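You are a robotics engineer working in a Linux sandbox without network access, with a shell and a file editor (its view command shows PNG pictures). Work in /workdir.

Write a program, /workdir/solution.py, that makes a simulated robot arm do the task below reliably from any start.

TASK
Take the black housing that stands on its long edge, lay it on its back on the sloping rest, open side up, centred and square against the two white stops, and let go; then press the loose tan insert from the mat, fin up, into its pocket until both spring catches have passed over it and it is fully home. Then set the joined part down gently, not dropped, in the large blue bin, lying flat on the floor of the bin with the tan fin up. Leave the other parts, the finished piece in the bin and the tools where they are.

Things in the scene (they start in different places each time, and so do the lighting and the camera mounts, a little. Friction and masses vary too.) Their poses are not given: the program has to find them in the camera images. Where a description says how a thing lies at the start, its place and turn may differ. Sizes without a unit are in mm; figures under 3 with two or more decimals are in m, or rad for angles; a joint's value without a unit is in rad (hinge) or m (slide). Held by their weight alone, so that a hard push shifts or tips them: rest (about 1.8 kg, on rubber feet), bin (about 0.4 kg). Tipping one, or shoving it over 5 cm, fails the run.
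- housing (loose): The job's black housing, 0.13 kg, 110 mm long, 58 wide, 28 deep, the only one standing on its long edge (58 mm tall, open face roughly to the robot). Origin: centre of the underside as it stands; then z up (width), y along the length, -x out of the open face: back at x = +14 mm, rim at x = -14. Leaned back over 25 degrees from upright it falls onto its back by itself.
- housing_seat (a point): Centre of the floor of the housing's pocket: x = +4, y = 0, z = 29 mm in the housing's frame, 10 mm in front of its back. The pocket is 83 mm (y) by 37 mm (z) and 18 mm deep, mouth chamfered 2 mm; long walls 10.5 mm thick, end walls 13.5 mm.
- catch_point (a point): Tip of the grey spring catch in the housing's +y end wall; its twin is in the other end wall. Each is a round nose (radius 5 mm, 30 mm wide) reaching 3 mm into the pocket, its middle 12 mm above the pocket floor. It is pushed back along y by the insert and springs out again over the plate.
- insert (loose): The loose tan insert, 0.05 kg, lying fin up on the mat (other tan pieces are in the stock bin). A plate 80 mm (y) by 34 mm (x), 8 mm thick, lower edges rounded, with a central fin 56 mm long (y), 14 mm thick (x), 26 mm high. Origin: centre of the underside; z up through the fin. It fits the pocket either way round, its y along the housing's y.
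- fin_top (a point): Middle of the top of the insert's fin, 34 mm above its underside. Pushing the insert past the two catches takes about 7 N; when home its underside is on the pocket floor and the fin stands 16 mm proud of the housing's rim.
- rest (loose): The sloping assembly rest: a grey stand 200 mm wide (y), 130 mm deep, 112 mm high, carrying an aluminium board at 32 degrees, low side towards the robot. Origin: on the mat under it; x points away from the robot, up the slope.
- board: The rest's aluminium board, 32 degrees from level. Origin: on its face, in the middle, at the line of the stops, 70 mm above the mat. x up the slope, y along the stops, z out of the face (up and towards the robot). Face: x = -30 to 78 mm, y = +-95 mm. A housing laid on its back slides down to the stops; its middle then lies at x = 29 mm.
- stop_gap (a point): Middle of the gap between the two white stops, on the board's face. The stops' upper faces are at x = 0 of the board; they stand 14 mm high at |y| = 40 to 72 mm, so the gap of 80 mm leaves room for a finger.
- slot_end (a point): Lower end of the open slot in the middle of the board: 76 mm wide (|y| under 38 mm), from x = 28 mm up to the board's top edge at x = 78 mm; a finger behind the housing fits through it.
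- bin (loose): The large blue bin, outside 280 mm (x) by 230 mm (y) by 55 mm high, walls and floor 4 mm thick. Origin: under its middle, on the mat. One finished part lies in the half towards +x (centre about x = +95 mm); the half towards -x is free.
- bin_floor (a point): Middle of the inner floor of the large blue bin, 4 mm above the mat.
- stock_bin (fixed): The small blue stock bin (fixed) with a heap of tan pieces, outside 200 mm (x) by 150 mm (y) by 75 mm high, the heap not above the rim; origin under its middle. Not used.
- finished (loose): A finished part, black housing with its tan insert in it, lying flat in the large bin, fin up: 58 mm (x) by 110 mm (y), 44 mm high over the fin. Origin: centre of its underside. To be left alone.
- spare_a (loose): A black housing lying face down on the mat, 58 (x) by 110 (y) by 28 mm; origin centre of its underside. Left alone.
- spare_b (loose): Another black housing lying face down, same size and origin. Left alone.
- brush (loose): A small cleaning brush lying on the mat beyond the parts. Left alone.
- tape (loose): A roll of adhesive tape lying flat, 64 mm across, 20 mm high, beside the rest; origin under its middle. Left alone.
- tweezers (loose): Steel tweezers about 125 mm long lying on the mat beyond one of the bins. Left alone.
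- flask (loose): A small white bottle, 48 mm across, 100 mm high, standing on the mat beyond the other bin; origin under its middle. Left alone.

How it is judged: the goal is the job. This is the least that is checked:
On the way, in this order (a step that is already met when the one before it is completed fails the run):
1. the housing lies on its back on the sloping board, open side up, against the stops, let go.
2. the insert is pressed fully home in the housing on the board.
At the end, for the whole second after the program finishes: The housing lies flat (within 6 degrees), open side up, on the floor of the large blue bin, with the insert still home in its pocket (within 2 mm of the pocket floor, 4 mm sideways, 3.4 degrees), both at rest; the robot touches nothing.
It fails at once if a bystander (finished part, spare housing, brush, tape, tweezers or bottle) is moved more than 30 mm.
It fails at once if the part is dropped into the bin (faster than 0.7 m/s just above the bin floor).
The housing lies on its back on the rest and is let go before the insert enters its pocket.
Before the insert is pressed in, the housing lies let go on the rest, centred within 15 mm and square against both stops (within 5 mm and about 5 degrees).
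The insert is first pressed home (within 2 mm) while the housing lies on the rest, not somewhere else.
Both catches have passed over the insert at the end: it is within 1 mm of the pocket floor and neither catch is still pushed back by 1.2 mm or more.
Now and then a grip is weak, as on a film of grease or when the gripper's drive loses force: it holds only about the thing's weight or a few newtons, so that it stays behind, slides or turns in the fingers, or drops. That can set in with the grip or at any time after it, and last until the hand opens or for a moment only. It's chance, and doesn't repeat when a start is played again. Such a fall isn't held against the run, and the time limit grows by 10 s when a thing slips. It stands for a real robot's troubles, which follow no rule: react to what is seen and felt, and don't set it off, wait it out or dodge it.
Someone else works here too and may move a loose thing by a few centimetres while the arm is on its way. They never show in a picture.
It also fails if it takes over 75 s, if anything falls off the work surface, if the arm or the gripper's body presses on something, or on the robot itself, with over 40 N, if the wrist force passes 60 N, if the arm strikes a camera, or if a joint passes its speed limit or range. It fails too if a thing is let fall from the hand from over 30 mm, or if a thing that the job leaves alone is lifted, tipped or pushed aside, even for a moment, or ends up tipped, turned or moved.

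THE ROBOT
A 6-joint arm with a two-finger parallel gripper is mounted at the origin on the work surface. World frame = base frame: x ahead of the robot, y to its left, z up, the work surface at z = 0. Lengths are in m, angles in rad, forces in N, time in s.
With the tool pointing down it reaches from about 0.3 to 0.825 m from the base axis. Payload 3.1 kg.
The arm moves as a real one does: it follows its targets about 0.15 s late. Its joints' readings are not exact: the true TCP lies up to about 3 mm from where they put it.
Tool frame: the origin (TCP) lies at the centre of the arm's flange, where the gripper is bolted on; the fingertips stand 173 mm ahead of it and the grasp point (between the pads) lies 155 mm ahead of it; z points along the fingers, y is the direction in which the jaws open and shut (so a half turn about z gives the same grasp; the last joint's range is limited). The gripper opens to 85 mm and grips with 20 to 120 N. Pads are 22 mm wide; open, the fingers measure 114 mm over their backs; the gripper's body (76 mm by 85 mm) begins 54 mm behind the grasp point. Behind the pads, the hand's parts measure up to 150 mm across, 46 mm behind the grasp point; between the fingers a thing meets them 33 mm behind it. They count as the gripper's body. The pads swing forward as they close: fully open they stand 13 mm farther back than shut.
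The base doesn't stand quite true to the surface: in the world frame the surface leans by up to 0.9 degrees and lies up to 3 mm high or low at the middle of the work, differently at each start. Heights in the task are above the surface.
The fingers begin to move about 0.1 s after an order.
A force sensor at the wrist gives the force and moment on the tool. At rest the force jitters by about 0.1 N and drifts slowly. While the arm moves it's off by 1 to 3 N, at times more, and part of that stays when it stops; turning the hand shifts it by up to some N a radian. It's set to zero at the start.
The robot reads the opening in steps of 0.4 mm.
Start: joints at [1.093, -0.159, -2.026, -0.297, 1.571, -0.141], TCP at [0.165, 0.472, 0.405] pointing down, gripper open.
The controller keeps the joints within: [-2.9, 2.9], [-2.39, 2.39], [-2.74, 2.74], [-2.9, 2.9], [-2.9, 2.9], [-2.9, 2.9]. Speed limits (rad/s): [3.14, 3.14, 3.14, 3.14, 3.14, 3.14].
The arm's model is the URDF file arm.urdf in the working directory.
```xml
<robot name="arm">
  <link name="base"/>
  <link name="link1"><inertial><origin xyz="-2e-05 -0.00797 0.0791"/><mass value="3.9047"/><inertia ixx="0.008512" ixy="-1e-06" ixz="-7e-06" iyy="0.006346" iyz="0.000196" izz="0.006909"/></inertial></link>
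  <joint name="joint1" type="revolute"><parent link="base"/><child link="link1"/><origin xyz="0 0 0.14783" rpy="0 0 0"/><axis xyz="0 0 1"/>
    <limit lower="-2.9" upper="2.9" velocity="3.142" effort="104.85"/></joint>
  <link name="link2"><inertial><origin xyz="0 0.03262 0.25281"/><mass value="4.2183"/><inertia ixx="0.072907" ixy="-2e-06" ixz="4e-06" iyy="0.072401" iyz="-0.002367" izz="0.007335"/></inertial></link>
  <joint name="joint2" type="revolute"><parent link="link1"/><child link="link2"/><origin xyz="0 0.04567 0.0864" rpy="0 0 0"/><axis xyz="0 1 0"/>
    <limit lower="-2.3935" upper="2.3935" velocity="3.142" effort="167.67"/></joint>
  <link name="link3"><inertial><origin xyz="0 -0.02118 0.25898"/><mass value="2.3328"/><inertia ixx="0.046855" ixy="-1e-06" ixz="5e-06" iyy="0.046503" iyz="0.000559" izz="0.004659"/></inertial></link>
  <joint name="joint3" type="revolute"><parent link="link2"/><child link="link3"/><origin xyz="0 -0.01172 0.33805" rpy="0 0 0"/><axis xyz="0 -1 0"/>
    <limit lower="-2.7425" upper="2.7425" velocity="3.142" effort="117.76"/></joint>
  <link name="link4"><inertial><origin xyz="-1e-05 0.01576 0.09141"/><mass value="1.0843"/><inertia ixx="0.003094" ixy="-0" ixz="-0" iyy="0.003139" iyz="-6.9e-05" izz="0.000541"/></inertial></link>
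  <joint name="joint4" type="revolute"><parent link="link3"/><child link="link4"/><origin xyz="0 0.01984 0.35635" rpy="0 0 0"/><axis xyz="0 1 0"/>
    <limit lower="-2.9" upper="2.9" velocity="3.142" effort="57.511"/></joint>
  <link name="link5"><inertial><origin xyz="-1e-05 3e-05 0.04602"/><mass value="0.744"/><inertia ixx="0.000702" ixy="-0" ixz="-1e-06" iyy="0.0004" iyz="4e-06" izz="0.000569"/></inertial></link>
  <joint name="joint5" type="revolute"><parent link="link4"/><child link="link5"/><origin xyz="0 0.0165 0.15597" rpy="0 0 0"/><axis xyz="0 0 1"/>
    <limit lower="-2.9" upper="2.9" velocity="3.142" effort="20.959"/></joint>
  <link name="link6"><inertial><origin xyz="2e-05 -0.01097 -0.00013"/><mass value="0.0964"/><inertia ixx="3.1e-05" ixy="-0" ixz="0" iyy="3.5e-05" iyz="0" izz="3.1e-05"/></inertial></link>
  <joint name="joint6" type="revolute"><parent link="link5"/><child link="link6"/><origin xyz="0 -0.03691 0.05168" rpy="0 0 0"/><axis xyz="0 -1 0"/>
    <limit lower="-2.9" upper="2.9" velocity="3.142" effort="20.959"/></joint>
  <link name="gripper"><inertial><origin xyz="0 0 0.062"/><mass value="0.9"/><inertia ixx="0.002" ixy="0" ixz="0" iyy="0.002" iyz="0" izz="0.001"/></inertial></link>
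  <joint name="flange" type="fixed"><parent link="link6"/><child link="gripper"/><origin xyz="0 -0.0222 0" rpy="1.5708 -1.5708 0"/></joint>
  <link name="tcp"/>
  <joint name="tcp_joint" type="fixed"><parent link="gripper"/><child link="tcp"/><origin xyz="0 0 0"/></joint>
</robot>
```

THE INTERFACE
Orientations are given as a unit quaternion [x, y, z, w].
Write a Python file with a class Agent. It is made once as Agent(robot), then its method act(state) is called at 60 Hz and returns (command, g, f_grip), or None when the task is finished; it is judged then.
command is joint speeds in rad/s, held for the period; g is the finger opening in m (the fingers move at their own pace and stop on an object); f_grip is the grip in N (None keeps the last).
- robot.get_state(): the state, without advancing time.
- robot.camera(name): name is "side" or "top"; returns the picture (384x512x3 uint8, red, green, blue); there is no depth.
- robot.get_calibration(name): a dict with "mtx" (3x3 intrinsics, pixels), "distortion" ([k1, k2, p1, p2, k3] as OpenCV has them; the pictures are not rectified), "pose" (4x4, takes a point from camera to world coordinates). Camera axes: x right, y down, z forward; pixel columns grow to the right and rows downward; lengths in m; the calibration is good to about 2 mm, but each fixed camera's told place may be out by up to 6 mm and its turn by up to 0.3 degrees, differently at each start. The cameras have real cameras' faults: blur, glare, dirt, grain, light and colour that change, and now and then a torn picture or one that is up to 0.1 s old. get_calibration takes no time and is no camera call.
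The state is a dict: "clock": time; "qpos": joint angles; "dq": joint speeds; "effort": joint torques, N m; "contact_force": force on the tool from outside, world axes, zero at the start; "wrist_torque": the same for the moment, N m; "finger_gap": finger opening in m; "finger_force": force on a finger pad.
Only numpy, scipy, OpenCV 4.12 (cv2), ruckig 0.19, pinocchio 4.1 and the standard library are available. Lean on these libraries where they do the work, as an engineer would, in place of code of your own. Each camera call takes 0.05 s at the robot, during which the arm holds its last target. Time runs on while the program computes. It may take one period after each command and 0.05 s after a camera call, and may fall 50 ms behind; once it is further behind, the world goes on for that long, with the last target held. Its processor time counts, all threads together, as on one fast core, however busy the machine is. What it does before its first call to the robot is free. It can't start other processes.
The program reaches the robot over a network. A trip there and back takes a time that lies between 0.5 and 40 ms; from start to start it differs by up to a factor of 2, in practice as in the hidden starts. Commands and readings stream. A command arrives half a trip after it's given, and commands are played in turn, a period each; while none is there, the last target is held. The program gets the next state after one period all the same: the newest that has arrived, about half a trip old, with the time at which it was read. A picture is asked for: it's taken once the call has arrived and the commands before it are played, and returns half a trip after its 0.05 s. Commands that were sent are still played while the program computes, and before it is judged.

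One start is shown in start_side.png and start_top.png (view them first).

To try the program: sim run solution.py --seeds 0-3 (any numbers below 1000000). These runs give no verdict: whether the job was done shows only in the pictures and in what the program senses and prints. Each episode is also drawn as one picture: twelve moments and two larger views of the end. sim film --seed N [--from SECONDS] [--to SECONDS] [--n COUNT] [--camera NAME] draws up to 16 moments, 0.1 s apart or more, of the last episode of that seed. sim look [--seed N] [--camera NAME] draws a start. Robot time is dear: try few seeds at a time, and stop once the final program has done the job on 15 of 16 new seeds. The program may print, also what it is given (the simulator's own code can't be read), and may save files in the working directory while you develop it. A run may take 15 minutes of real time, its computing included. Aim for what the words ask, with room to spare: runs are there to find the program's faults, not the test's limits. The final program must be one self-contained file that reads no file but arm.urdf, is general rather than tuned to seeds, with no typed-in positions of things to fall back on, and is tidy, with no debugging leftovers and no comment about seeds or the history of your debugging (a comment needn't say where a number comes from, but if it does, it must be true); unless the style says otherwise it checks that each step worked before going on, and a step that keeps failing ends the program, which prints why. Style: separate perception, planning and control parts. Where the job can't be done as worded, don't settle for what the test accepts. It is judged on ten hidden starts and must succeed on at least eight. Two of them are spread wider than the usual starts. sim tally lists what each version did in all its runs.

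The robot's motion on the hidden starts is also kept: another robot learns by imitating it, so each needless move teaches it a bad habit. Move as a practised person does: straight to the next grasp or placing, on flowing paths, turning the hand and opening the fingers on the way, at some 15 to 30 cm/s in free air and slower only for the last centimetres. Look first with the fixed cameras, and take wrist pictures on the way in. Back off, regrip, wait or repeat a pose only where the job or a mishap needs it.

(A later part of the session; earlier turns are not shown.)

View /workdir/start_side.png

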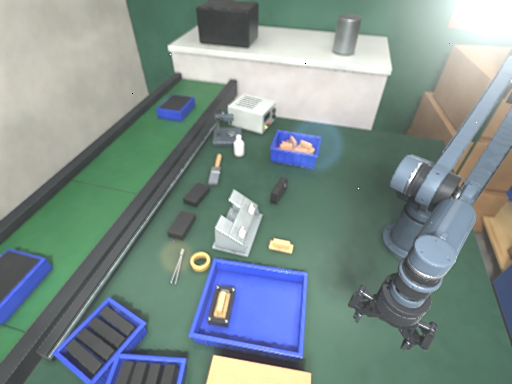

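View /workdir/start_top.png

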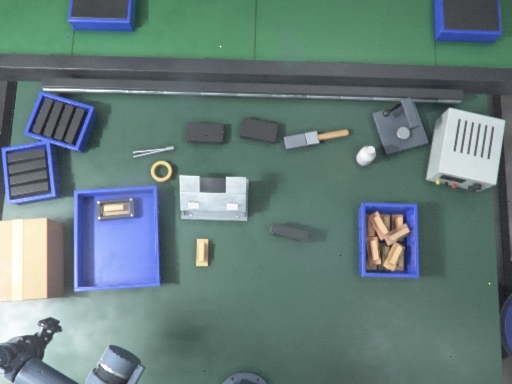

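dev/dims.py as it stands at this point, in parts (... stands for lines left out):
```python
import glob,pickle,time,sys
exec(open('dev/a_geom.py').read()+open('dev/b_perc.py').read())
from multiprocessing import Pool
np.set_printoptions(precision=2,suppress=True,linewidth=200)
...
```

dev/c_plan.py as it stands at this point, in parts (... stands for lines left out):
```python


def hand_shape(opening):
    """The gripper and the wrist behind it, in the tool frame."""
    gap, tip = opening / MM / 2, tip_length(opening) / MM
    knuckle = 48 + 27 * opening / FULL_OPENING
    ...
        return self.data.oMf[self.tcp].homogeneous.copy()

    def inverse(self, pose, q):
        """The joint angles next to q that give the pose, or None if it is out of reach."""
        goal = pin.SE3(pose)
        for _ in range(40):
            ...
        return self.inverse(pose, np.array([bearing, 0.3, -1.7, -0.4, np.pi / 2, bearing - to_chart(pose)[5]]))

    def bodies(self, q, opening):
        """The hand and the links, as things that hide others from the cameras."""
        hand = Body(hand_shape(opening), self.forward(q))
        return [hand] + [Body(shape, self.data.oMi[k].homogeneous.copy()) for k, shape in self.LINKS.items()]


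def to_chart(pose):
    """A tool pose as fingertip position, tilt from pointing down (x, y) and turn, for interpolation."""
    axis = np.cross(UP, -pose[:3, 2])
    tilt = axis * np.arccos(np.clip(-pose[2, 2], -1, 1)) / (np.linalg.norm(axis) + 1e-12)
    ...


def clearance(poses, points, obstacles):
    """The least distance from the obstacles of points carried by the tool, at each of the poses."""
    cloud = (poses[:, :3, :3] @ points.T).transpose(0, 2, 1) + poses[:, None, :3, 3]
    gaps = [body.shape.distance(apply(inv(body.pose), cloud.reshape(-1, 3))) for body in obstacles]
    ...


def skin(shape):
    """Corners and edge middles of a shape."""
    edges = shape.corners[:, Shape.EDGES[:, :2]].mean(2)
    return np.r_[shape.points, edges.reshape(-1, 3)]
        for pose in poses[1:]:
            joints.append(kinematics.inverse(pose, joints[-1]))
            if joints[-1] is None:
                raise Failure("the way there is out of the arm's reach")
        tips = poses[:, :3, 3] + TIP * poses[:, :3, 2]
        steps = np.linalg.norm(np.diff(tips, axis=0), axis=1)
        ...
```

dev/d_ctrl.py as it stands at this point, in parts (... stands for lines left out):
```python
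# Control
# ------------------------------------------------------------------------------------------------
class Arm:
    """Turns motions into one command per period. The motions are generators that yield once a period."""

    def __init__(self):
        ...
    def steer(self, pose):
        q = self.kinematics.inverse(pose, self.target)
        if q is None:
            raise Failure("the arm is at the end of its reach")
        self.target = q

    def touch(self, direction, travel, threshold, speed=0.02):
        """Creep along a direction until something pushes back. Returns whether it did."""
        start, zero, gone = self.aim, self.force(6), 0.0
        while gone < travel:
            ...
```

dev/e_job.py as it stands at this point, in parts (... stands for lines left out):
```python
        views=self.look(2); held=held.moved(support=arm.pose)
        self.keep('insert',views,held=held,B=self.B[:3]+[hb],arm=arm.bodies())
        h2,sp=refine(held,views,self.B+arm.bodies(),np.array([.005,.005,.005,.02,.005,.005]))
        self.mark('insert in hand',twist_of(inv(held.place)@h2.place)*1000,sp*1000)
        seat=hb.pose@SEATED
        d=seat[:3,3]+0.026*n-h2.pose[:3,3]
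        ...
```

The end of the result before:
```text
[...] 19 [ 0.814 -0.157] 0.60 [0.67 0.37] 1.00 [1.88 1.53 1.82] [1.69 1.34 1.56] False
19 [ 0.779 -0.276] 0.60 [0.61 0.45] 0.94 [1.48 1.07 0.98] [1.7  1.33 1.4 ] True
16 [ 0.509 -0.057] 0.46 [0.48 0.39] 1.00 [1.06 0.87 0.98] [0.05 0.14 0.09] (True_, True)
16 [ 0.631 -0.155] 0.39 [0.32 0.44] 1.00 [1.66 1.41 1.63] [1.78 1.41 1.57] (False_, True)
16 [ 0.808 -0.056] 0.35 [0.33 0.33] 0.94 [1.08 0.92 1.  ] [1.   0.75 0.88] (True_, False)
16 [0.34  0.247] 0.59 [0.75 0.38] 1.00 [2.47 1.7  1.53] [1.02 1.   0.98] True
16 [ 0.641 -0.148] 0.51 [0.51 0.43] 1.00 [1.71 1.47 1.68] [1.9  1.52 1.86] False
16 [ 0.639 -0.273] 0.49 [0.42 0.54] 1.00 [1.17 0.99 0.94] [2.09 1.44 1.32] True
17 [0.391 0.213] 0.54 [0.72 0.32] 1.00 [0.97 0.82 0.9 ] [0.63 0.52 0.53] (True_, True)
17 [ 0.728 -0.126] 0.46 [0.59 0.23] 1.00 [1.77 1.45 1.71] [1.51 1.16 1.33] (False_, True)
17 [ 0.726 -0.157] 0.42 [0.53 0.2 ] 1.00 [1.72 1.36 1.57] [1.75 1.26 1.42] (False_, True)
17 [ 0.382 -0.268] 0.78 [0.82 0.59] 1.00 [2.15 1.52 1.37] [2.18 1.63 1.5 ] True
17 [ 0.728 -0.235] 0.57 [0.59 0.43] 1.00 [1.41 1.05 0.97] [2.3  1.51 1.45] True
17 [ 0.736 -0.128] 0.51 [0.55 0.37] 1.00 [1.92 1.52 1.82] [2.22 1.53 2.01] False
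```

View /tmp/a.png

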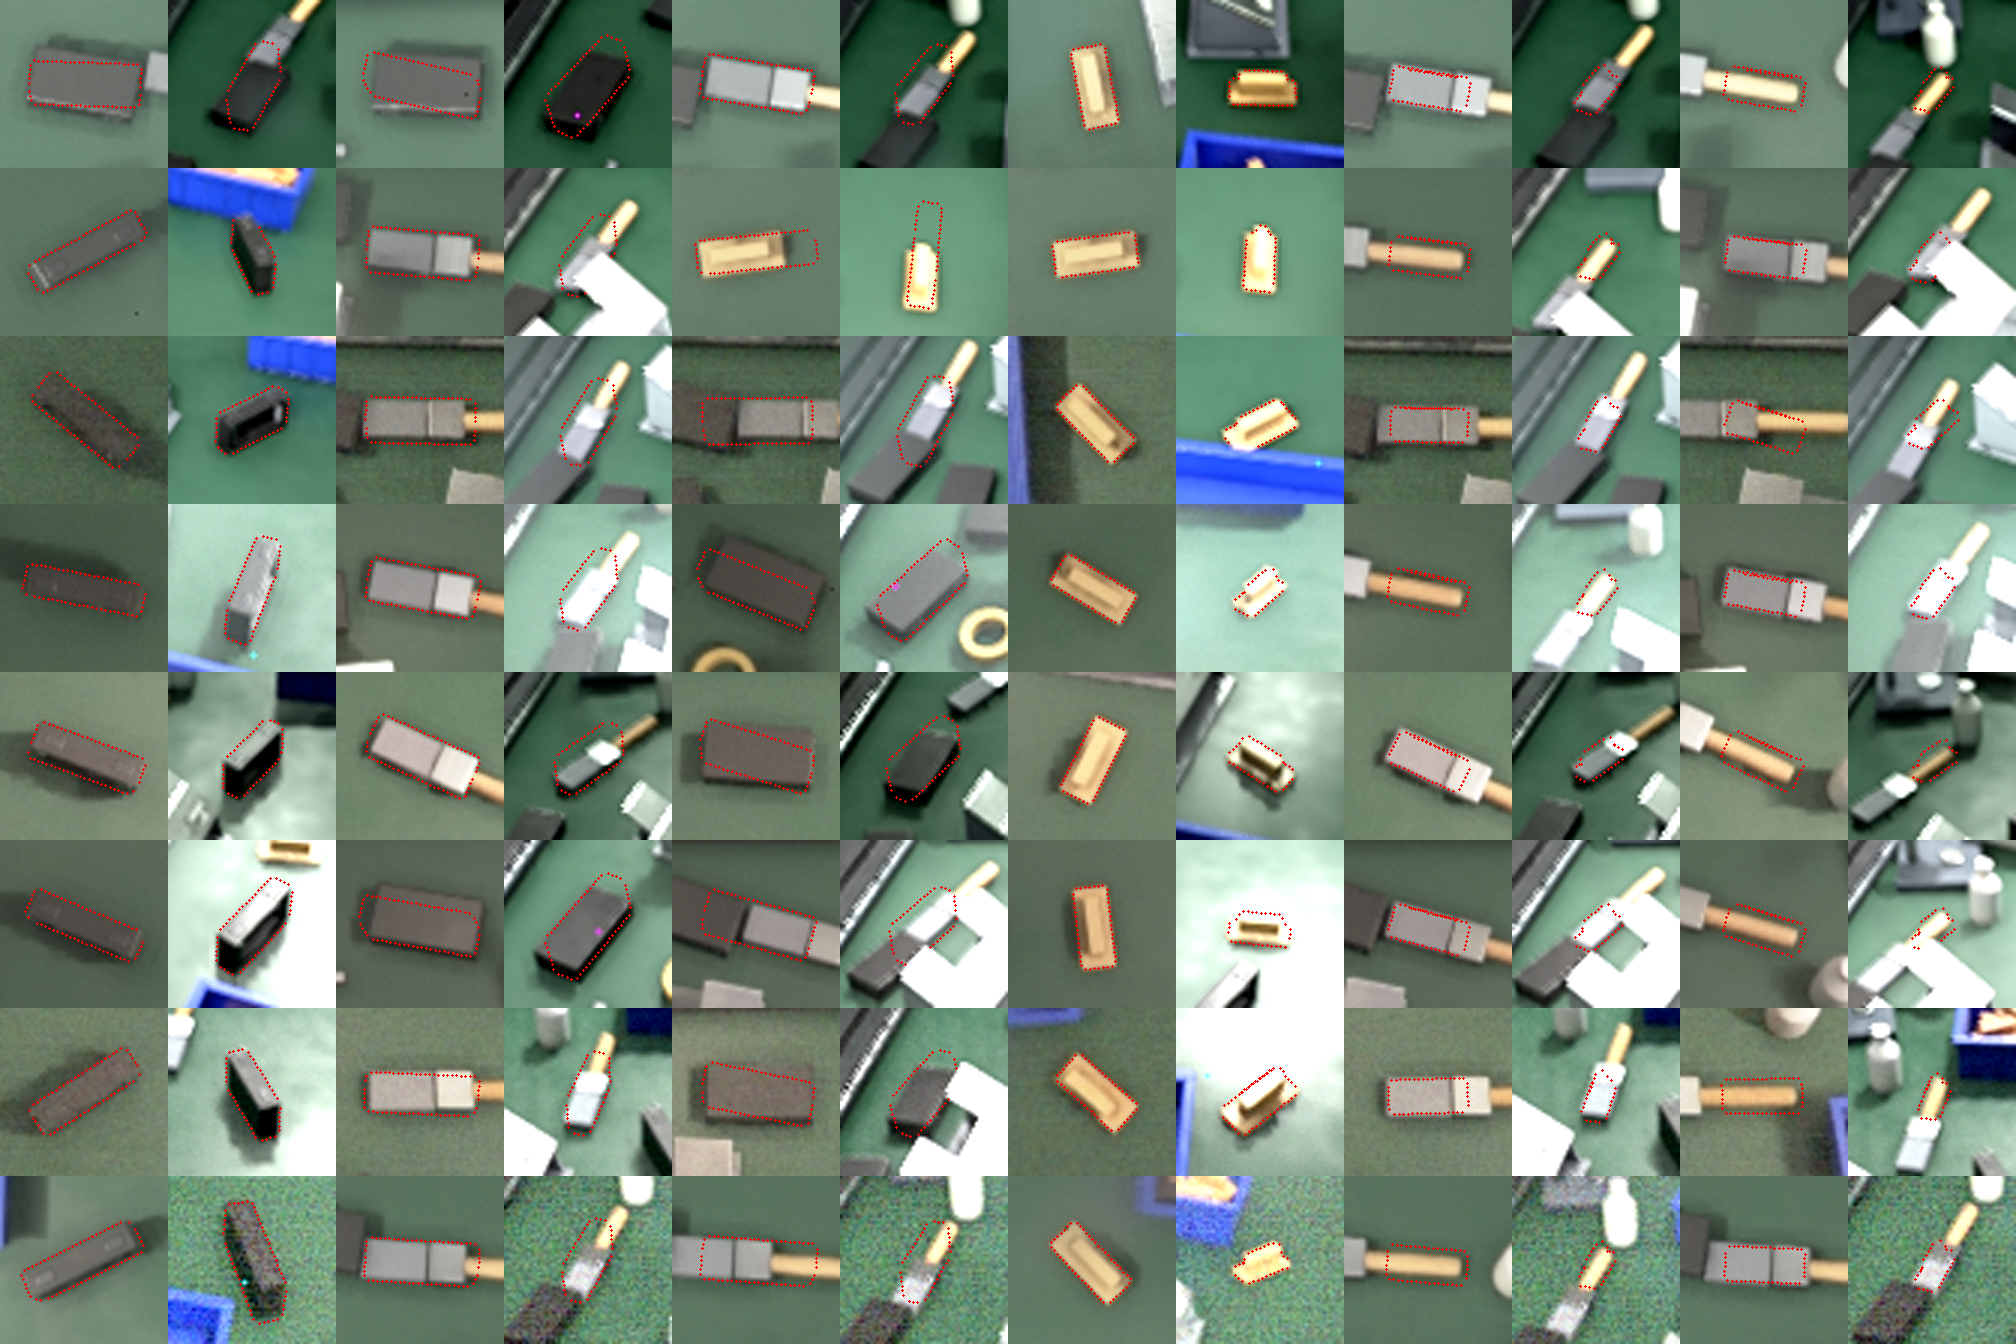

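```bash
cd /workdir; python - <<'E'
s=open('dev/b_perc.py').read()
s=s.replace("def scan(model, views, turns,","def scan(model, views, others, turns,").replace("scan(model, views, turns)","scan(model, views, others, turns)")
s=s.replace('''        plan = [np.pad(part, pad) for part in cv2.split(sample(view.slopes(model.tints), camera.project(grid)))]
''','''        slopes = view.slopes(model.tints) * ~camera.cover(others)[..., None]
        plan = [np.pad(part, pad) for part in cv2.split(sample(slopes, camera.project(grid)))]
''')
s=s.replace('''    def hidden(self''','''    def cover(self, bodies):
        """The pixels that the bodies and their blurred borders take up."""
        mask = np.zeros(self.maps[0].shape, np.uint8)
        for body in bodies:
            for corners in self.project(apply(body.pose, body.shape.corners)):
                cv2.fillConvexPoly(mask, cv2.convexHull(corners.round().astype(np.int32)), 1)
        return cv2.dilate(mask, np.ones((5, 5))) > 0

    def hidden(self''')
s=s.replace("green.min() < 1.1 and","green.min() < 1.1 and green.max() < 1.3 and")
s=s.replace('''    """Search the whole bench for a body like the model. Returns the best score and its body."""''','''    """Search the whole bench for a body like the model. Returns the best score and its body.

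    The nearer of two similar matches is preferred: the spares and the brush lie beyond the parts.
    """''')
s=s.replace("    best = 0.0, None\n    for trial in itertools","    best, best_rank = (0.0, None), -np.inf\n    for trial in itertools")
s=s.replace('''        if score > best[0] and accept(body):
            best = score, body
        if best[0] > enough:''','''        rank = score - 0.4 * (body.middle[0] - LEVEL[0, 3])
        if rank > best_rank and accept(body):
            best, best_rank = (score, body), rank
        if best_rank > enough:''')
open('dev/b_perc.py','w').write(s)
E
OMP_NUM_THREADS=1 python dev/t1.py | cut -c1-110
cat > dev/c_plan.py <<'E'


# ------------------------------------------------------------------------------------------------
# Planning
# ------------------------------------------------------------------------------------------------
DOWN = frame(roll=np.pi)
TIP = 0.173                 # flange to the tips of the shut fingers
FULL_OPENING = 0.085
CRUISE = 0.28               # speed of the fingertips in free air
JOINT_CRUISE = 1.6
STILL = np.zeros(3)

# A pinch across a body's x: the width held, the height of its top, how far below that the tips go,
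# and the openings and the shifts along the body to choose from, best first.
Pinch = collections.namedtuple("Pinch", "width top depth openings shifts")
ACROSS_DEPTH = Pinch(0.028, 0.058, 0.019, (0.064, 0.054, 0.046), (0.0, 0.009, -0.009, 0.016, -0.016))
ACROSS_WIDTH = Pinch(0.058, 0.028, 0.016, (0.085, 0.076), (0.0, 0.015, -0.015))
ACROSS_FIN = Pinch(0.014, 0.034, 0.012, (0.048, 0.038, 0.030), (0.0,))


def tip_length(opening):
    return TIP - 0.013 * (opening / FULL_OPENING) ** 2.5


def tips_of(pose):
    return pose[..., :3, 3] + TIP * pose[..., :3, 2]


def hand_shape(opening):
    """The gripper and the wrist behind it, in the tool frame."""
    gap, tip = opening / MM / 2, tip_length(opening) / MM
    knuckle = 63 + 12 * opening / FULL_OPENING
    solids = [box((-x, x), (-y, y), (-90, z)) for x, y, z in ((38, 15, 80), (29, 29, 90), (15, 40, 101))]
    for s in (-1, 1):
        solids += [prism([(0, 60), (s * knuckle, 62), (s * knuckle, 108), (0, 122)], 0, (-15, 15)),
                   prism([(s * gap, 106), (s * knuckle, 106), (s * (gap + 14), tip - 36), (s * gap, tip - 36)],
                         0, (-14, 14)),
                   prism([(s * gap, tip - 36), (s * (gap + 14), tip - 36), (s * (gap + 9), tip), (s * gap, tip)],
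                         0, (-11, 11))]
    return Shape(*solids)


class Kinematics:
    LINKS = {2: Shape(box((-50, 50), (-20, 90), (-60, 390))), 3: Shape(box((-40, 40), (-50, 5), (-50, 400))),
             4: Shape(box((-42, 42), (-35, 60), (-45, 245)))}

    def __init__(self):
        self.model = pin.buildModelFromUrdf("arm.urdf")
        self.data = self.model.createData()
        self.tcp = self.model.getFrameId("tcp")

    def forward(self, q):
        pin.framesForwardKinematics(self.model, self.data, q)
        return self.data.oMf[self.tcp].homogeneous.copy()

    def inverse(self, pose, q):
        """The joint angles next to q that give the pose, or None if it is out of reach."""
        goal = pin.SE3(pose)
        for _ in range(40):
            jacobian = pin.computeFrameJacobian(self.model, self.data, q, self.tcp)
            pin.framesForwardKinematics(self.model, self.data, q)
            error = pin.log6(self.data.oMf[self.tcp].actInv(goal)).vector
            if error @ error < 1e-11:
                inside = np.all(abs(q) < self.model.upperPositionLimit - 0.05)
                return q if inside and q[2] < -0.15 else None
            step = np.linalg.solve(jacobian.T @ jacobian + 1e-6 * np.eye(6), jacobian.T @ error)
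            q = q + step * min(1.0, 0.4 / abs(step).max())
        return None

    def comfortable(self, pose):
        """Whether the pose is reached with the elbow up and bent and the last joint clear of its limits."""
        bearing = np.arctan2(pose[1, 3], pose[0, 3])
        q = self.inverse(pose, np.array([bearing, 0.3, -1.7, -0.4, np.pi / 2, bearing - to_chart(pose)[5]]))
        return q is not None and q[2] < -0.38 and abs(q[5]) < 2.7

    def bodies(self, q, opening):
        """The hand and the links, as things that hide others from the cameras."""
        hand = Body(hand_shape(opening), self.forward(q))
        return [hand] + [Body(shape, self.data.oMi[k].homogeneous.copy()) for k, shape in self.LINKS.items()]


def to_chart(pose):
    """A tool pose as fingertip position, tilt from pointing down (x, y) and turn, for interpolation."""
    axis = np.cross(UP, -pose[:3, 2])
    tilt = axis * np.arccos(np.clip(-pose[2, 2], -1, 1)) / (np.linalg.norm(axis) + 1e-12)
    tip = tips_of(pose)
    bearing = np.arctan2(tip[1], tip[0])
    turn = heading(pin.exp3(-tilt) @ pose[:3, :3])
    return np.r_[tip, tilt[:2], bearing + (turn - bearing + np.pi) % (2 * np.pi) - np.pi]


def from_chart(rows):
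    poses = np.tile(np.eye(4), (len(rows), 1, 1))
    tilt, turn = Rotation.from_rotvec(rows[:, 3:] * (1, 1, 0)), Rotation.from_rotvec(rows[:, 3:] * (0, 0, 1))
    poses[:, :3, :3] = (tilt * turn).as_matrix() @ DOWN[:3, :3]
    poses[:, :3, 3] = rows[:, :3] - TIP * poses[:, :3, 2]
    return poses


def righted(pose, vector, angle):
    """The tool pose with its tips shifted and its tilt made smaller by an angle."""
    row = to_chart(pose)
    row[:3] += vector
    row[3:5] *= max(0.0, 1 - angle / (np.linalg.norm(row[3:5]) + 1e-9))
    return from_chart(row[None])[0]


def turn_needed(a, b):
    return abs(to_chart(a)[5] - to_chart(b)[5])


def skin(shape):
    """Corners and edge middles of a shape."""
    return np.r_[shape.points, shape.corners[:, Shape.EDGES[:, :2]].mean(2).reshape(-1, 3)]


def clearance(poses, points, obstacles):
    """The least distance from the obstacles of points carried by the tool, at each of the poses."""
    cloud = (poses[:, :3, :3] @ points.T).transpose(0, 2, 1) + poses[:, None, :3, 3]
    gaps = [body.distance(cloud.reshape(-1, 3)) for body in obstacles]
    return np.min(gaps, 0).reshape(len(poses), -1).min(1)


def curve(waypoints, count=12):
    """Poses along a smooth curve from the first chart row to the last that rounds off those between."""
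    degree = min(3, len(waypoints) - 1)
    knots = np.r_[[0] * degree, np.linspace(0, 1, len(waypoints) - degree + 1), [1] * degree]
    return from_chart(BSpline(knots, np.array(waypoints), degree)(np.linspace(0, 1, count)))


def through(*poses):
    return curve([to_chart(pose) for pose in poses])


def route(start, leave, goal, arrive, load, obstacles, margin=0.022):
    """Poses from start to goal that set out towards the pose `leave` and come in from the side `arrive`.

    The arch between is raised until the tool points `load` pass the obstacles by the margin.
    """
    a, b = to_chart(start), to_chart(goal)
    first = [a] if leave is None else [a, (a + to_chart(leave)) / 2, to_chart(leave)]
    last = [to_chart(righted(goal, arrive, 3 * DEG)), b]
    best = -np.inf, None
    for arch in np.arange(0, 0.15, 0.02):
        middle = [first[-1] + share * (last[0] - first[-1]) + np.r_[0, 0, rise * arch, 0, 0, 0]
                  for share, rise in ((0.15, 0.9), (0.5, 1.0), (0.85, 0.9))]
        poses = curve(first + middle + last, 40)
        gaps, tips = clearance(poses, load, obstacles), tips_of(poses)
        near_ends = [gaps[k] - 0.004 + 0.2 * np.linalg.norm(tips - tips[k], axis=1) for k in (0, -1)]
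        spare = np.min(gaps - np.minimum(margin, np.minimum(*near_ends)))
        if spare >= 0:
            return poses
        if spare > best[0] + 0.002:
            best = spare, poses
    return best[1]


class Trajectory:
    """Joint angles along a row of poses, over a progress that is the tips' path length or, where the
    joints have to turn fast, more."""

    def __init__(self, kinematics, q, poses):
        joints = [q]
        for pose in poses[1:]:
            joints.append(kinematics.inverse(pose, joints[-1]))
            if joints[-1] is None:
                raise Mishap("the way there is out of the arm's reach")
        steps = np.linalg.norm(np.diff(tips_of(poses), axis=0), axis=1)
        turns = abs(np.diff(joints, axis=0)).max(1) * CRUISE / JOINT_CRUISE
        progress = np.r_[0, np.cumsum((steps ** 4 + turns ** 4) ** 0.25 + 1e-7)]
        self.length, self.joints = progress[-1], CubicSpline(progress, joints)


def plan_pinch(kinematics, body, pinch, obstacles, effort):
    """The tool pose and opening that keep clear of the obstacles; effort(pose) picks the way round."""
    options = []
    for shift, opening in itertools.product(pinch.shifts, pinch.openings):
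        poses = [body.footing @ frame(0, shift, pinch.top - pinch.depth + tip_length(pinch.width), yaw=yaw) @ DOWN
                 for yaw in (np.pi / 2, -np.pi / 2)]
        poses = [pose for pose in poses if kinematics.comfortable(pose)]
        if poses:
            pose = min(poses, key=effort)
            options.append((clearance(pose[None], skin(hand_shape(opening)), obstacles)[0], pose, opening))
            if options[-1][0] > 0.008:
                break
    if not options:
        raise Failure("a part lies out of the arm's reach")
    return max(options, key=lambda option: option[0])[1:]


def in_hand(body, tool):
    """The body as held by the tool: its support is the plane between the pads, in the tool frame."""
    pads = frame(z=TIP - 0.010, roll=np.pi / 2)
    return body.but(support=pads, place=FLAT, posture=inv(tool @ pads) @ body.pose)


def tool_for(kinematics, target, held, now):
    """The tool pose that puts a held body, either way round, at the target with the least turning."""
    poses = [target @ flip @ inv(held.pose) for flip in (FLAT, HALF_TURN)]
    return min(poses, key=lambda pose: turn_needed(pose, now) + 10 * (not kinematics.comfortable(pose)))


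def plan_lean(kinematics, board, held, height):
    """How to set down a housing held across its depth: leaned back as far as the arm reaches, its foot
    just above the stops. Returns the tool pose and the lean; the arm also reaches `height` above that."""
    for lean in np.arange(44, 13, -2) * DEG:
        lift = np.pi / 2 - SLOPE - lean
        tool = board @ frame(0.014 * np.tan(lift) + 0.004) @ frame(pitch=-lift) @ ON_STOPS @ inv(held.pose)
        if kinematics.comfortable(shifted(tool, height * UP)):
            return tool, lean
    raise Failure("the rest is out of the arm's reach")
E
cat > dev/d_ctrl.py <<'E'


# ------------------------------------------------------------------------------------------------
# Control
# ------------------------------------------------------------------------------------------------
PERIOD = 1 / 60
LAG = 0.15                  # by which the arm follows its targets
START_JOINTS = np.array([1.093, -0.159, -2.026, -0.297, 1.571, -0.141])
GRIP_FORCE = 70.0
APPROACH, CREEP, PRESS_SPEED = 0.11, 0.025, 0.018
TOUCH_FORCE, PRESS_FORCE, BUMP_FORCE = 4.5, 15.0, 18.0


class Arm:
    """Turns motions into one command per period. The motions are generators that yield once a period."""

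    def __init__(self):
        self.kinematics = Kinematics()
        self.state = self.sent = self.target = None
        self.opening, self.pace, self.width = FULL_OPENING, 0.0, None   # width: of the thing that is held
        self.wrenches = collections.deque(maxlen=30)

    def sense(self, state):
        self.state = state
        self.wrenches.append(np.r_[state["contact_force"], state["wrist_torque"]])
        if self.sent is None:
            # The controller's first target is the start pose, which the joints are still settling to.
            q = np.array(state["qpos"])
            self.sent = self.target = START_JOINTS if abs(q - START_JOINTS).max() < 0.02 else q

    def command(self):
        speed = (self.target - self.sent) / PERIOD
        speed *= min(1.0, 2.4 / (abs(speed).max() + 1e-9))
        self.sent = self.sent + speed * PERIOD
        return speed, self.opening, GRIP_FORCE

    @property
    def pose(self):
        return self.kinematics.forward(np.array(self.state["qpos"]))

    @property
    def aim(self):
        return self.kinematics.forward(self.target)

    @property
    def gap(self):
        return min(self.state["finger_gap"], FULL_OPENING)

    @property
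    def lost(self):
        """Whether the fingers have shut on the place of the thing they held."""
        return self.width is not None and self.gap < self.width - 0.006

    def wrench(self, periods=2):
        return np.mean(list(self.wrenches)[-periods:], 0)

    def bodies(self, state):
        return self.kinematics.bodies(np.array(state["qpos"]), min(state["finger_gap"], FULL_OPENING))

    def steer(self, pose):
        q = self.kinematics.inverse(pose, self.target)
        if q is None:
            raise Mishap("the arm is at the end of its reach")
        self.target = q

    def wait(self, seconds):
        for _ in range(round(seconds / PERIOD)):
            yield

    def settle(self, speed=0.012):
        """Wait until the fingertips have all but stopped."""
        tips = collections.deque(maxlen=4)
        for _ in range(40):
            tips.append(tips_of(self.pose))
            if len(tips) == 4 and np.linalg.norm(tips[-1] - tips[0]) < 3 * PERIOD * speed:
                return
            yield

    def follow(self, poses, speed=CRUISE, exit_speed=0.0, opening=None):
        """Run along the poses, from the pace the last motion left. The fingers go to `opening` on the way."""
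        path = Trajectory(self.kinematics, self.target, poses)
        timer, now, then = ruckig.Ruckig(1, PERIOD), ruckig.InputParameter(1), ruckig.OutputParameter(1)
        usable = np.sqrt(0.4 * path.length)
        now.current_position, now.current_velocity = [0.0], [min(self.pace, usable)]
        now.target_position, now.target_velocity = [path.length], [min(exit_speed, usable)]
        now.max_velocity, now.max_acceleration, now.max_jerk = [speed], [0.9], [7.0]
        result, self.pace = ruckig.Result.Working, 0.0
        while result == ruckig.Result.Working:
            result = timer.update(now, then)
            then.pass_to_input(now)
            progress = np.clip(then.new_position[0], 0, path.length)
            self.target = path.joints(progress)
            if opening is not None and progress > min(0.1, path.length / 2):
                self.opening = opening
            yield
            if np.linalg.norm((self.wrench() - self.wrench(30))[:3]) > BUMP_FORCE:
                self.target = np.array(self.state["qpos"]) - 0.05 * np.array(self.state["dq"])
                raise Mishap("the hand bumped into something")
            if self.lost and now.control_interface == ruckig.ControlInterface.Position:
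                now.control_interface, now.target_velocity = ruckig.ControlInterface.Velocity, [0.0]
                now.max_acceleration, now.max_jerk = [1.8], [20.0]
        if self.lost:
            raise Mishap("the part slipped out of the fingers")
        self.pace = now.target_velocity[0]

    def touch(self, direction, travel):
        """Creep along a direction until something pushes back. Returns whether it did."""
        start, zero, gone, self.pace = self.aim, self.wrench(10), 0.0, 0.0
        while gone < travel and not self.lost:
            gone += CREEP * PERIOD
            self.steer(shifted(start, gone * direction))
            yield
            if (zero - self.wrench())[:3] @ direction > TOUCH_FORCE:
                self.steer(shifted(start, (gone - CREEP * LAG) * direction))
                return True
        return False

    def pinch(self, width=None):
        """Shut the fingers; they have to stop on a thing of the given width."""
        self.opening, gaps = 0.0, []
        while len(gaps) < 16 or (gaps[-5] - gaps[-1] > 0.0005 and len(gaps) < 120):
            yield
            gaps.append(self.gap)
        if width is not None and abs(self.gap - width) > 0.005:
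            raise Mishap(f"the fingers shut to {self.gap / MM:.0f} mm, not on a part of {width / MM:.0f} mm")
        self.width = width

    def release(self, opening, speed=0.15, nearly=0.004):
        """Open the fingers at a given speed, and wait until they are nearly there."""
        self.width, self.opening = None, max(self.opening, self.gap)
        for _ in range(150):
            if self.opening == opening and self.gap > opening - nearly:
                return
            self.opening = min(opening, self.opening + speed * PERIOD)
            yield

    def press(self, home, normal, overrun, reach=0.0):
        """Push towards the tool pose `home` along -normal until a firm stop, or `overrun` past it.

        On the way in, the tool is steered onto the line through `home`; near the work it gives way to
        side forces, and near home it turns about the pads' normal until what it holds lies level.
        `reach` is how far that thing extends beyond the tips. Returns the height above home at which it
        was stopped (None if it was not), and where it was stopped, from the tool's axis.
        """
        def aside(vector):
            return vector - (vector @ normal) * normal

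        def offset(pose):
            return tips_of(pose) - tips_of(home)

        zero, start = self.wrench(8), self.aim
        height, slip, give = offset(start) @ normal, aside(offset(start)), np.zeros(3)
        turn, level, firm, speed, self.pace = pin.log3(home[:3, :3].T @ start[:3, :3]), 0.0, 0.0, 0.0, 0.0
        for _ in range(round(6 / PERIOD)):
            pose, (force, moment) = self.pose, np.split(self.wrench() - zero, 2)
            push, above = force @ normal, offset(pose) @ normal
            moment = moment - np.cross((TIP + reach) * pose[:3, 2], force)
            rocking = moment @ pose[:3, 1] if above < 0.009 else 0.0
            if self.lost or above < -overrun:
                return None, STILL
            if push > PRESS_FORCE and not firm:
                height, firm = height + speed * LAG * 0.9, PERIOD
            elif firm:
                firm = firm + PERIOD if push > 0.5 * PRESS_FORCE else 0.0
            if firm > 0.3 and (abs(rocking) < 0.02 * push or firm > 1.8):
                return above, np.cross(normal, moment) / push
            if firm:
                speed = 0.00012 * (PRESS_FORCE + 3 - push)
            else:
                astray = np.linalg.norm(aside(offset(pose)) - give) > 0.0015 and 0.022 < above < 0.027
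                wanted = 0.005 if astray else PRESS_SPEED * (2.2 if above > 0.032 else 1.0)
                speed += np.clip(wanted - speed, -0.2 * PERIOD, 0.2 * PERIOD)
            height -= speed * PERIOD
            slip, turn = slip * 0.88, turn * 0.88
            side = aside(force)
            if above < 0.022 and not firm:
                give = give + 0.0012 * PERIOD * side * max(0.0, 1 - 1.2 / (np.linalg.norm(side) + 1e-9))
            level += 0.25 * PERIOD * np.sign(rocking) * max(0.0, abs(rocking) - 0.2)
            pivot = frame(z=TIP + reach)
            turned = home @ pivot @ nudge(np.r_[STILL, turn + (0, level, 0)]) @ inv(pivot)
            self.steer(shifted(turned, height * normal + slip + give))
            yield
        return offset(self.pose) @ normal, STILL
E
cat > dev/e_job.py <<'E'


# ------------------------------------------------------------------------------------------------
# The job
# ------------------------------------------------------------------------------------------------
HOVER = 0.05                # height above a grasp or a placing from which the last look is taken
MAX_MISHAPS = 5


class Agent:
    def __init__(self, robot):
        self.arm = Arm()
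        self.scene = Scene(robot, self.arm)
        self.held = None        # the body in the hand, in the tool frame
        self.way_out = None     # the pose towards which the next journey sets out
        self.joined = False
        self.script = self.job()

    def act(self, state):
        self.arm.sense(state)
        try:
            next(self.script)
        except StopIteration:
            return None
        except Failure as reason:
            print(f"Giving up: {reason}.")
            return None
        return self.arm.command()

    def mark(self, *a):
        pass

    def keep(self, *a, **k):
        pass

    def job(self):
        for _ in range(4):
            missing = self.scene.survey()
            if not missing:
                break
            yield from self.arm.wait(0.5)
        else:
            raise Failure(f"the {missing} cannot be found in the pictures")
        yield
        for attempt in range(MAX_MISHAPS + 1):
            try:
                if attempt:
                    yield from self.recover()
                if not self.joined:
                    if not self.housing_ready():
                        yield from self.lay_housing()
                    yield from self.fit_insert()
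                yield from self.deliver()
                return
            except Mishap as mishap:
                print(f"At {self.arm.state['clock']:.1f} s: {mishap}.")
        raise Failure("a step keeps going wrong")

    def recover(self):
        self.keep('mishap', self.scene.views, held=self.scene.housing, B=self.scene.fixtures, arm=self.scene.arm_bodies)
        raise Failure('dev')
        yield

    def housing_ready(self):
        """Whether the housing lies on the board, centred and square against the stops."""
        housing = self.scene.housing
        x, y = (housing.place @ inv(ON_STOPS))[:2, 3]
        return housing.tints == ON_METAL and abs(x) < 0.004 and abs(y) < 0.012 and abs(heading(housing.place)) < 4 * DEG

    def obstacles(self, target=None):
        scene = self.scene
        loose = [b for b in (scene.housing, scene.insert) if b and not (self.held and b.shape is self.held.shape)]
        things = [scene.bin.but(shape=BIN_WALLS), scene.stock, scene.rest] + loose
        return [body for body in things if body is not target]

    def travel(self, goal, arrive, exit_speed=0.0, opening=None):
        """Go to the goal in one sweep, clear of everything."""
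        arm = self.arm
        load = skin(hand_shape(arm.gap if opening is None else opening))
        if self.held:
            load = np.r_[load, apply(self.held.pose, skin(self.held.shape))]
        poses, self.way_out = route(arm.aim, self.way_out, goal, arrive, load, self.obstacles()), None
        yield from arm.follow(poses, exit_speed=exit_speed, opening=opening)

    def move_over(self, goal):
        """Follow a thing that has been moved."""
        self.arm.pace = 0.0
        yield from self.arm.follow(through(self.arm.aim, goal), APPROACH * 1.5)

    def pick(self, name, pinch, next_pose, check=lambda: None):
        """Fetch the housing or the insert. Just above it, look whether it is still there, and call check."""
        arm, scene = self.arm, self.scene

        def plan():
            body = getattr(scene, name)
            return plan_pinch(arm.kinematics, body, pinch, self.obstacles(body),
                              lambda pose: turn_needed(arm.aim, pose) + 0.9 * next_pose(in_hand(body, pose), pose))

        grasp, opening = plan()
        self.mark('to ' + name)
        yield from self.travel(grasp @ frame(z=-HOVER), -0.035 * grasp[:3, 2], APPROACH, opening)
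        for _ in range(4):
            scene.look()
            moved = [scene.track_fixture(fixture) for fixture in ("rest", "bin")]
            check()
            body = getattr(scene, name)
            seen = scene.track(body)
            self.keep('pick', scene.views, held=body, B=scene.fixtures, arm=scene.arm_bodies)
            self.mark('looked', moved, scene.score(body), in_sight(body, scene.views, scene.clutter(body)), None if seen is None else seen.middle - body.middle)
            if seen is None:
                raise Mishap(f"the {name} is no longer where it was")
            setattr(scene, name, seen)
            if seen is body and not any(moved):
                break
            grasp, arm.opening = plan()
            yield from self.move_over(grasp @ frame(z=-HOVER))
        yield from arm.follow(through(arm.aim, grasp), APPROACH)
        yield from arm.wait(0.08)
        self.mark('pinch')
        yield from arm.pinch(pinch.width)
        self.mark('pinched', arm.gap, (arm.pose[:3, 3] - grasp[:3, 3]) / MM)
        self.held, self.way_out = in_hand(seen, grasp), grasp @ frame(z=-HOVER)

    def set_down(self, tool, direction):
        """Lower what is held onto its place, the last of the way by feel."""
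        arm = self.arm
        near = shifted(tool, -0.014 * direction)
        yield from arm.follow(through(arm.aim, shifted(tool, -0.028 * direction), near), APPROACH, CREEP)
        self.mark('creep')
        if not (yield from arm.touch(direction, 0.034)):
            raise Mishap("the part did not touch down where it should")
        self.mark('touch', (arm.pose[:3, 3] - tool[:3, 3]) / MM)

    def lay_housing(self):
        arm, scene = self.arm, self.scene
        standing = scene.housing.posture is STANDING

        def plan(held, now):
            if standing:
                return plan_lean(arm.kinematics, scene.board, held, 0.028)
            return tool_for(arm.kinematics, scene.board @ frame(0.004) @ ON_STOPS, held, now), None

        yield from self.pick("housing", ACROSS_DEPTH if standing else ACROSS_WIDTH,
                             lambda held, pose: turn_needed(pose, plan(held, pose)[0]))
        up = UP if standing else scene.board[:3, 2]
        tool, lean = plan(self.held, arm.aim)
        yield from self.travel(righted(tool, HOVER * up, 3 * DEG * standing), 0.02 * up)
        scene.look()
        if scene.track_fixture("rest"):
            yield from self.move_over(righted(plan(self.held, arm.aim)[0], HOVER * up, 3 * DEG * standing))
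            scene.look()
        seen = scene.fit_in_hand(self.held.but(tints=ON_MAT), [])
        self.keep('inhand', scene.views, held=self.held.but(support=scene.tool @ self.held.support), B=scene.fixtures, arm=scene.arm_bodies)
        self.mark('housing in hand', None if seen is None else twist_of(seen.place) * 1000)
        tool, lean = plan(self.held, arm.aim)
        self.mark('lean', lean / DEG)
        yield from self.set_down(tool, -up)
        self.held, scene.housing = None, Body(HOUSING, scene.board, ON_STOPS, tints=ON_METAL)
        if standing and lean < 31 * DEG:
            # Too upright to be sure that it falls back: the front finger tips it over.
            yield from arm.release(0.040, 0.08)
            back = np.cross(scene.board[:3, 1], -arm.aim[:3, 2])
            yield from arm.follow(through(arm.aim, righted(arm.aim, 0.016 * back - 0.003 * UP, 5 * DEG)), APPROACH)
        yield from arm.release(FULL_OPENING, 0.09)
        self.way_out = righted(arm.aim, -0.04 * arm.aim[:3, 2], 10 * DEG * standing)

    def check_housing(self):
        self.keep('onboard', self.scene.views, held=self.scene.housing, B=self.scene.fixtures, arm=self.scene.arm_bodies)
        if not self.scene.fit_on_board() or not self.housing_ready():
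            raise Mishap("the housing does not lie square against the stops")
        self.mark('on board', twist_of(self.scene.housing.place) * 1000, self.scene.score(self.scene.housing))

    def fit_insert(self):
        arm, scene = self.arm, self.scene

        def home(held, now):
            return tool_for(arm.kinematics, scene.housing.pose @ SEATED, held, now)

        def over_pocket():
            return shifted(home(self.held, arm.aim), (RIM_HEIGHT + 0.02) * scene.board[:3, 2])

        yield from self.pick("insert", ACROSS_FIN, lambda held, pose: turn_needed(pose, home(held, pose)),
                             self.check_housing)
        yield from self.travel(over_pocket(), 0.03 * scene.board[:3, 2])
        for _ in range(3):
            yield from arm.settle()
            scene.look(2)
            scene.track_fixture("rest")
            self.keep('insert', scene.views, held=self.held.but(support=scene.tool @ self.held.support), B=scene.fixtures + [scene.housing], arm=scene.arm_bodies)
            seen = scene.fit_in_hand(self.held)
            if seen is None or not scene.fit_on_board([seen.but(support=scene.tool @ seen.support)]):
                raise Mishap("the insert or the housing is not seen over the rest")
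            self.held = seen
            self.mark('insert in hand', twist_of(seen.place) * 1000, twist_of(scene.housing.place) * 1000)
            if np.linalg.norm(tips_of(over_pocket()) - tips_of(arm.aim)) < 0.014:
                break
            yield from self.move_over(over_pocket())
        goal, normal = home(self.held, arm.aim), scene.board[:3, 2]
        reach = self.held.pose[2, 3] - TIP
        for _ in range(4):
            height, contact = yield from arm.press(goal, normal, 0.008, reach)
            self.mark('pressed', height, contact @ scene.board[:3, :3] / MM, (tips_of(arm.pose) - tips_of(goal)) @ scene.board[:3, :3] / MM)
            if height is None:
                raise Mishap("the insert slid in the fingers")
            if height < 0.008:
                break
            # It stands on the rim: lift it off, and try again away from where it touched.
            local = np.clip(contact @ scene.board[:3, :3] / (0.017, 0.04, 1), -1, 1)
            goal = shifted(goal, scene.board[:3, :3] @ (-0.003 * local))
            yield from arm.follow(through(arm.aim, shifted(goal, (height + 0.007) * normal)), APPROACH)
            yield from arm.settle()
        else:
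            raise Mishap("the insert does not enter the pocket")
        self.joined, self.held, scene.insert = True, None, None

    def deliver(self):
        arm, scene = self.arm, self.scene
        normal, housing = scene.board[:3, 2], scene.housing
        grasp, opening = plan_pinch(arm.kinematics, housing, ACROSS_WIDTH, self.obstacles(housing)[:2],
                                    lambda pose: turn_needed(arm.aim, pose))
        aside = tips_of(arm.pose) - tips_of(grasp)
        held = in_hand(housing, grasp)
        grasp = shifted(grasp, aside - (aside @ normal) * normal)
        arm.width, arm.opening = None, opening
        yield from arm.follow(through(arm.aim, shifted(arm.aim, 0.005 * normal)), APPROACH)
        yield from arm.release(opening, nearly=0.018)
        yield from arm.follow(through(arm.aim, grasp), APPROACH)
        yield from arm.wait(0.08)
        yield from arm.pinch(ACROSS_WIDTH.width)
        self.mark('pinched', arm.gap)
        self.held, self.way_out = held, grasp @ frame(z=-HOVER)

        def place():
            return tool_for(arm.kinematics, scene.bin_floor @ BIN_PLACE, self.held, arm.aim)

        yield from self.travel(shifted(place(), 0.07 * UP), 0.03 * UP, APPROACH)
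        scene.look()
        self.keep('bin', scene.views, held=self.held.but(support=scene.tool @ self.held.support), B=scene.fixtures, arm=scene.arm_bodies)
        if scene.track_fixture("bin"):
            yield from self.move_over(shifted(place(), 0.07 * UP))
        yield from self.set_down(place(), -UP)
        self.held, scene.housing = None, Body(HOUSING, scene.bin_floor, BIN_PLACE, tints=IN_BIN)
        yield from arm.release(FULL_OPENING, nearly=0.012)
        yield from arm.follow(through(arm.aim, shifted(arm.aim, 0.1 * UP)))
        scene.look()
        self.keep('end', scene.views, held=scene.housing, B=scene.fixtures, arm=scene.arm_bodies)
E
cat > dev/go.sh <<'E'
cd /workdir; cat dev/[a-e]_*.py dev/z_log.py > dev/trial.py; sim run dev/trial.py --seeds $1 | sed 's/np\.float..//g'
E
bash dev/go.sh 1-4
```

```text
0 [True, True] [0.93, 0.92, 0.81, 0.62, (0.0,), 0.83, (0.65,)] [ -8.59    9.655 999.916   1.436] [-0.1 -0. ] [
1 [True, True] [0.93, 0.92, 0.76, 0.65, (0.42,), 0.85, (0.67,)] [ -1.918  12.621 999.919   0.607] [ 0.3 -0.4] 
2 [True, True] [0.83, 0.8, 0.73, 0.62, (0.44,), 0.77, (0.42,)] [  2.388  10.434 999.943   1.018] [-0.3 -0.5] [
3 [True, True] [0.94, 0.91, 0.81, 0.59, (0.35,), 0.79, (0.66,)] [  5.268  -0.139 999.986  -0.086] [-0.3 -0. ] 
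4 [True, True] [0.94, 0.92, 0.64, 0.59, (0.0,), 0.75, (0.59,)] [ -6.148   0.122 999.981   0.371] [ 0.2 -0.1] [
5 [True, True] [0.92, 0.87, 0.75, 0.6, (0.38,), 0.82, (0.57,)] [ 11.261   0.215 999.937   0.471] [ 0.8 -0.2] [
6 [True, True] [0.92, 0.89, 0.76, 0.68, (0.0,), 0.81, (0.62,)] [ -1.3     6.716 999.977   1.63 ] [0.1 0.3] [-0
7 [True, True] [0.94, 0.93, 0.8, 0.68, (0.38,), 0.79, (0.61,)] [  5.905   3.605 999.976   0.768] [-0.8 -0.1] [
8 [True, True] [0.81, 0.71, 0.71, 0.44, (0.34,), 0.78, (0.55,)] [ -2.983  -1.03  999.995   1.548] [-0.2 -0.3] 
9 [True, True] [0.67, 0.74, 0.7, 0.44, (0.26,), 0.73, (0.53,)] [ -7.626   0.03  999.971  -0.394] [0.5 0.3] [-0
10 [True, True] [0.91, 0.91, 0.77, 0.64, (0.41,), 0.82, (0.51,)] [ -7.852  10.513 999.914   1.069] [-0.3 -0.7]
11 [True, True] [0.91, 0.86, 0.64, 0.51, (0.29,), 0.74, (0.46,)] [  7.056  -6.204 999.956   1.812] [ 0.1 -0.1]
12 [True, True] [0.86, 0.84, 0.56, 0.41, (0.32,), 0.75, (0.0,)] [  8.909  10.032 999.91    1.847] [-0.1  0.2] 
13 [True, True] [0.8, 0.73, 0.68, 0.54, (0.29,), 0.71, (0.57,)] [ -1.009   3.935 999.992   0.806] [ 0.3 -0.1] 
14 [True, True] [0.91, 0.89, 0.64, 0.51, (0.27,), 0.84, (0.46,)] [  9.619  -0.936 999.953   1.556] [ 0.3 -0.1]
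15 [True, True] [0.91, 0.89, 0.54, 0.59, (0.44,), 0.75, (0.45,)] [  4.844   8.614 999.951   0.403] [0.1 0.3] [
16 [True, True] [0.82, 0.76, 0.61, 0.46, (0.24,), 0.59, (0.49,)] [  6.477   0.624 999.979   1.369] [-0.1 -0.1]
17 [True, True] [0.94, 0.93, 0.79, 0.54, (0.35,), 0.78, (0.57,)] [  4.15    2.05  999.989   2.936] [-0.1  0.1]
18 [True, True] [0.92, 0.9, 0.76, 0.61, (0.46,), 0.79, (0.64,)] [ 13.417   4.64  999.899   1.482] [0.1 0.1] [-
19 [True, True] [0.93, 0.92, 0.67, 0.54, (0.44,), 0.63, (0.59,)] [ 12.853  17.831 999.758   1.88 ] [-0.2  0.1]
seed 1: ran (19.07 s, 1.21 s of it while the program computed)
  peaks (forces smoothed over 0.04 s; joint_speed as a share of its limit): {'wrist_N': 20.49, 'joint_speed': 0.49}
  printed:
    1.27 to housing
    4.65 looked [False, False] 0.5301218386049624 0.4603174603101537 [0. 0. 0.]
    5.58 pinch
    6.01 pinched 0.026791 [ 0.2722 -0.2964  0.7942]
    7.81 housing in hand [  -5.6373  -23.0794   -3.0461   -0.071    -0.1779 -278.7118]
    7.81 lean 44.0
    8.47 creep
    9.19 touch [-0.1711 -0.1082 -0.1367]
    9.93 to insert
    11.61 on board [29.      1.9339  0.      0.      0.      0.    ] 0.5590596543144934
    11.61 looked [False, False] 0.743470237368629 0.43999999999120004 [0. 0. 0.]
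    12.47 pinch
    12.91 pinched 0.011744 [ 0.1164 -0.2501  0.2846]
    14.91 insert in hand [-4.3296  2.5948 -3.4427 -0.704  -0.2447 -0.8573] [29.      2.0868  0.      0.      0.      0.    ]
    17.59 pressed -0.0008855392721001075 [-5.2012 -8.9046  0.    ] [ 1.2508 -0.9394 -0.8855]
    At 17.8 s: the hand bumped into something.
    Giving up: dev.
    dev/runs/r2212027.pkl
seed 2: ran (25.65 s, 0.67 s of it while the program computed)
  peaks (forces smoothed over 0.04 s; joint_speed as a share of its limit): {'wrist_N': 17.39, 'joint_speed': 0.49}; upsets: ['housing was moved 19 mm at 3.2 s']
  printed:
    0.66 to housing
    3.74 looked [False, False] 0.16625939754017613 0.507692307684497 [ 0.0174 -0.0081 -0.    ]
    4.42 looked [False, False] 0.6319357327052525 0.5230769230688758 [0. 0. 0.]
    5.33 pinch
    5.77 pinched 0.026424 [0.4702 0.6558 0.3931]
    7.48 housing in hand [-0.3147 -4.4561 -1.8293 -0.2896  0.024  -1.3137]
    7.48 lean 32.0
    8.20 creep
    8.65 touch [-0.0787 -0.0239  6.1121]
    9.37 to insert
    11.43 on board [29.     -5.8762  0.      0.      0.      0.    ] 0.4995862426757812
    11.43 looked [False, False] 0.7000130547417535 0.35294117646366785 [0. 0. 0.]
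    12.32 pinch
    12.75 pinched 0.011744 [ 0.0873 -0.0238  0.2535]
    15.02 insert in hand [-3.5554  5.537  -3.9937 -0.2203  0.5266  1.5265] [29.     -5.7758  0.      0.      0.      0.    ]
    17.53 pressed -4.247487393746391e-05 [-9.0629 -6.8975 -0.    ] [ 2.4787 -0.2507 -0.0425]
    19.05 pinched 0.056518
    22.29 creep
    23.19 touch [-0.1598  0.1095 -5.1095]
    dev/runs/r2212258.pkl
seed 3: ran (26.2 s, 1.05 s of it while the program computed)
  peaks (forces smoothed over 0.04 s; joint_speed as a share of its limit): {'wrist_N': 15.66, 'joint_speed': 0.46}; upsets: ['housing was moved 25 mm at 3.3 s']
  printed:
    0.98 to housing
    4.25 looked [False, False] 0.011370481006682866 0.5901639344165547 [-0.0126  0.0232 -0.0001]
    4.98 looked [False, False] 0.5611537351446637 0.5166666666580556 [0. 0. 0.]
    6.00 pinch
    6.43 pinched 0.026424 [0.0748 0.0286 0.3011]
    8.70 housing in hand None
    8.70 lean 44.0
    9.42 creep
    10.05 touch [-0.2885  0.6898  1.759 ]
    10.77 to insert
    12.90 on board [29.     -2.4552  0.      0.      0.      0.    ] 0.45366447390490816
    12.90 looked [False, False] 0.7363338817249645 0.5636363636261157 [0. 0. 0.]
    13.80 pinch
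    14.23 pinched 0.011744 [ 0.1956 -0.0003  0.3442]
    16.52 insert in hand [ 1.0399  3.6509 -1.0011 -0.0472  0.8125  6.1766] [29.     -2.2214  0.      0.      0.      0.    ]
    19.08 pressed -0.0010980664759842 [-10.7657   3.2719   0.    ] [ 1.9371 -0.0002 -1.0981]
    20.58 pinched 0.056518
    23.12 creep
    23.69 touch [ 0.113  -0.1876  3.8978]
    dev/runs/r2212238.pkl
seed 4: ran (21.42 s, 0.92 s of it while the program computed)
  peaks (forces smoothed over 0.04 s; joint_speed as a share of its limit): {'wrist_N': 25.33, 'joint_speed': 0.48}
  printed:
    0.61 to housing
    3.67 looked [False, False] 0.28403643842013376 0.4769230769157396 [0. 0. 0.]
    4.62 pinch
    5.06 pinched 0.026791 [ 0.2053 -0.116   0.4947]
    6.88 housing in hand None
    6.88 lean 38.0
    7.75 creep
    8.35 touch [-0.1653 -0.1759  0.4411]
    9.07 to insert
    10.85 on board [29.      1.0567  0.      0.      0.      0.    ] 0.6528499487674597
    10.85 looked [False, False] 0.5219569959138569 0.4038461538383876 [0. 0. 0.]
    11.76 pinch
    12.18 pinched 0.012110999999999999 [ 0.1417 -0.133   0.2878]
    14.14 insert in hand [ -0.1912  -0.2579   6.4325   0.1966  -1.5887 -20.0835] [29.      0.8883  0.      0.      0.      0.    ]
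    16.93 pressed -0.000724678404198579 [-14.5503  -0.4508  -0.    ] [ 2.9409  3.3417 -0.7247]
    At 20.0 s: the hand bumped into something.
    Giving up: dev.
    dev/runs/r2212000.pkl
seed 1 drawn, picture: /workdir/pics/film_25_1.png
seed 2 drawn, picture: /workdir/pics/film_25_2.png
seed 3 drawn, picture: /workdir/pics/film_25_3.png
seed 4 drawn, picture: /workdir/pics/film_25_4.png
4 run
```

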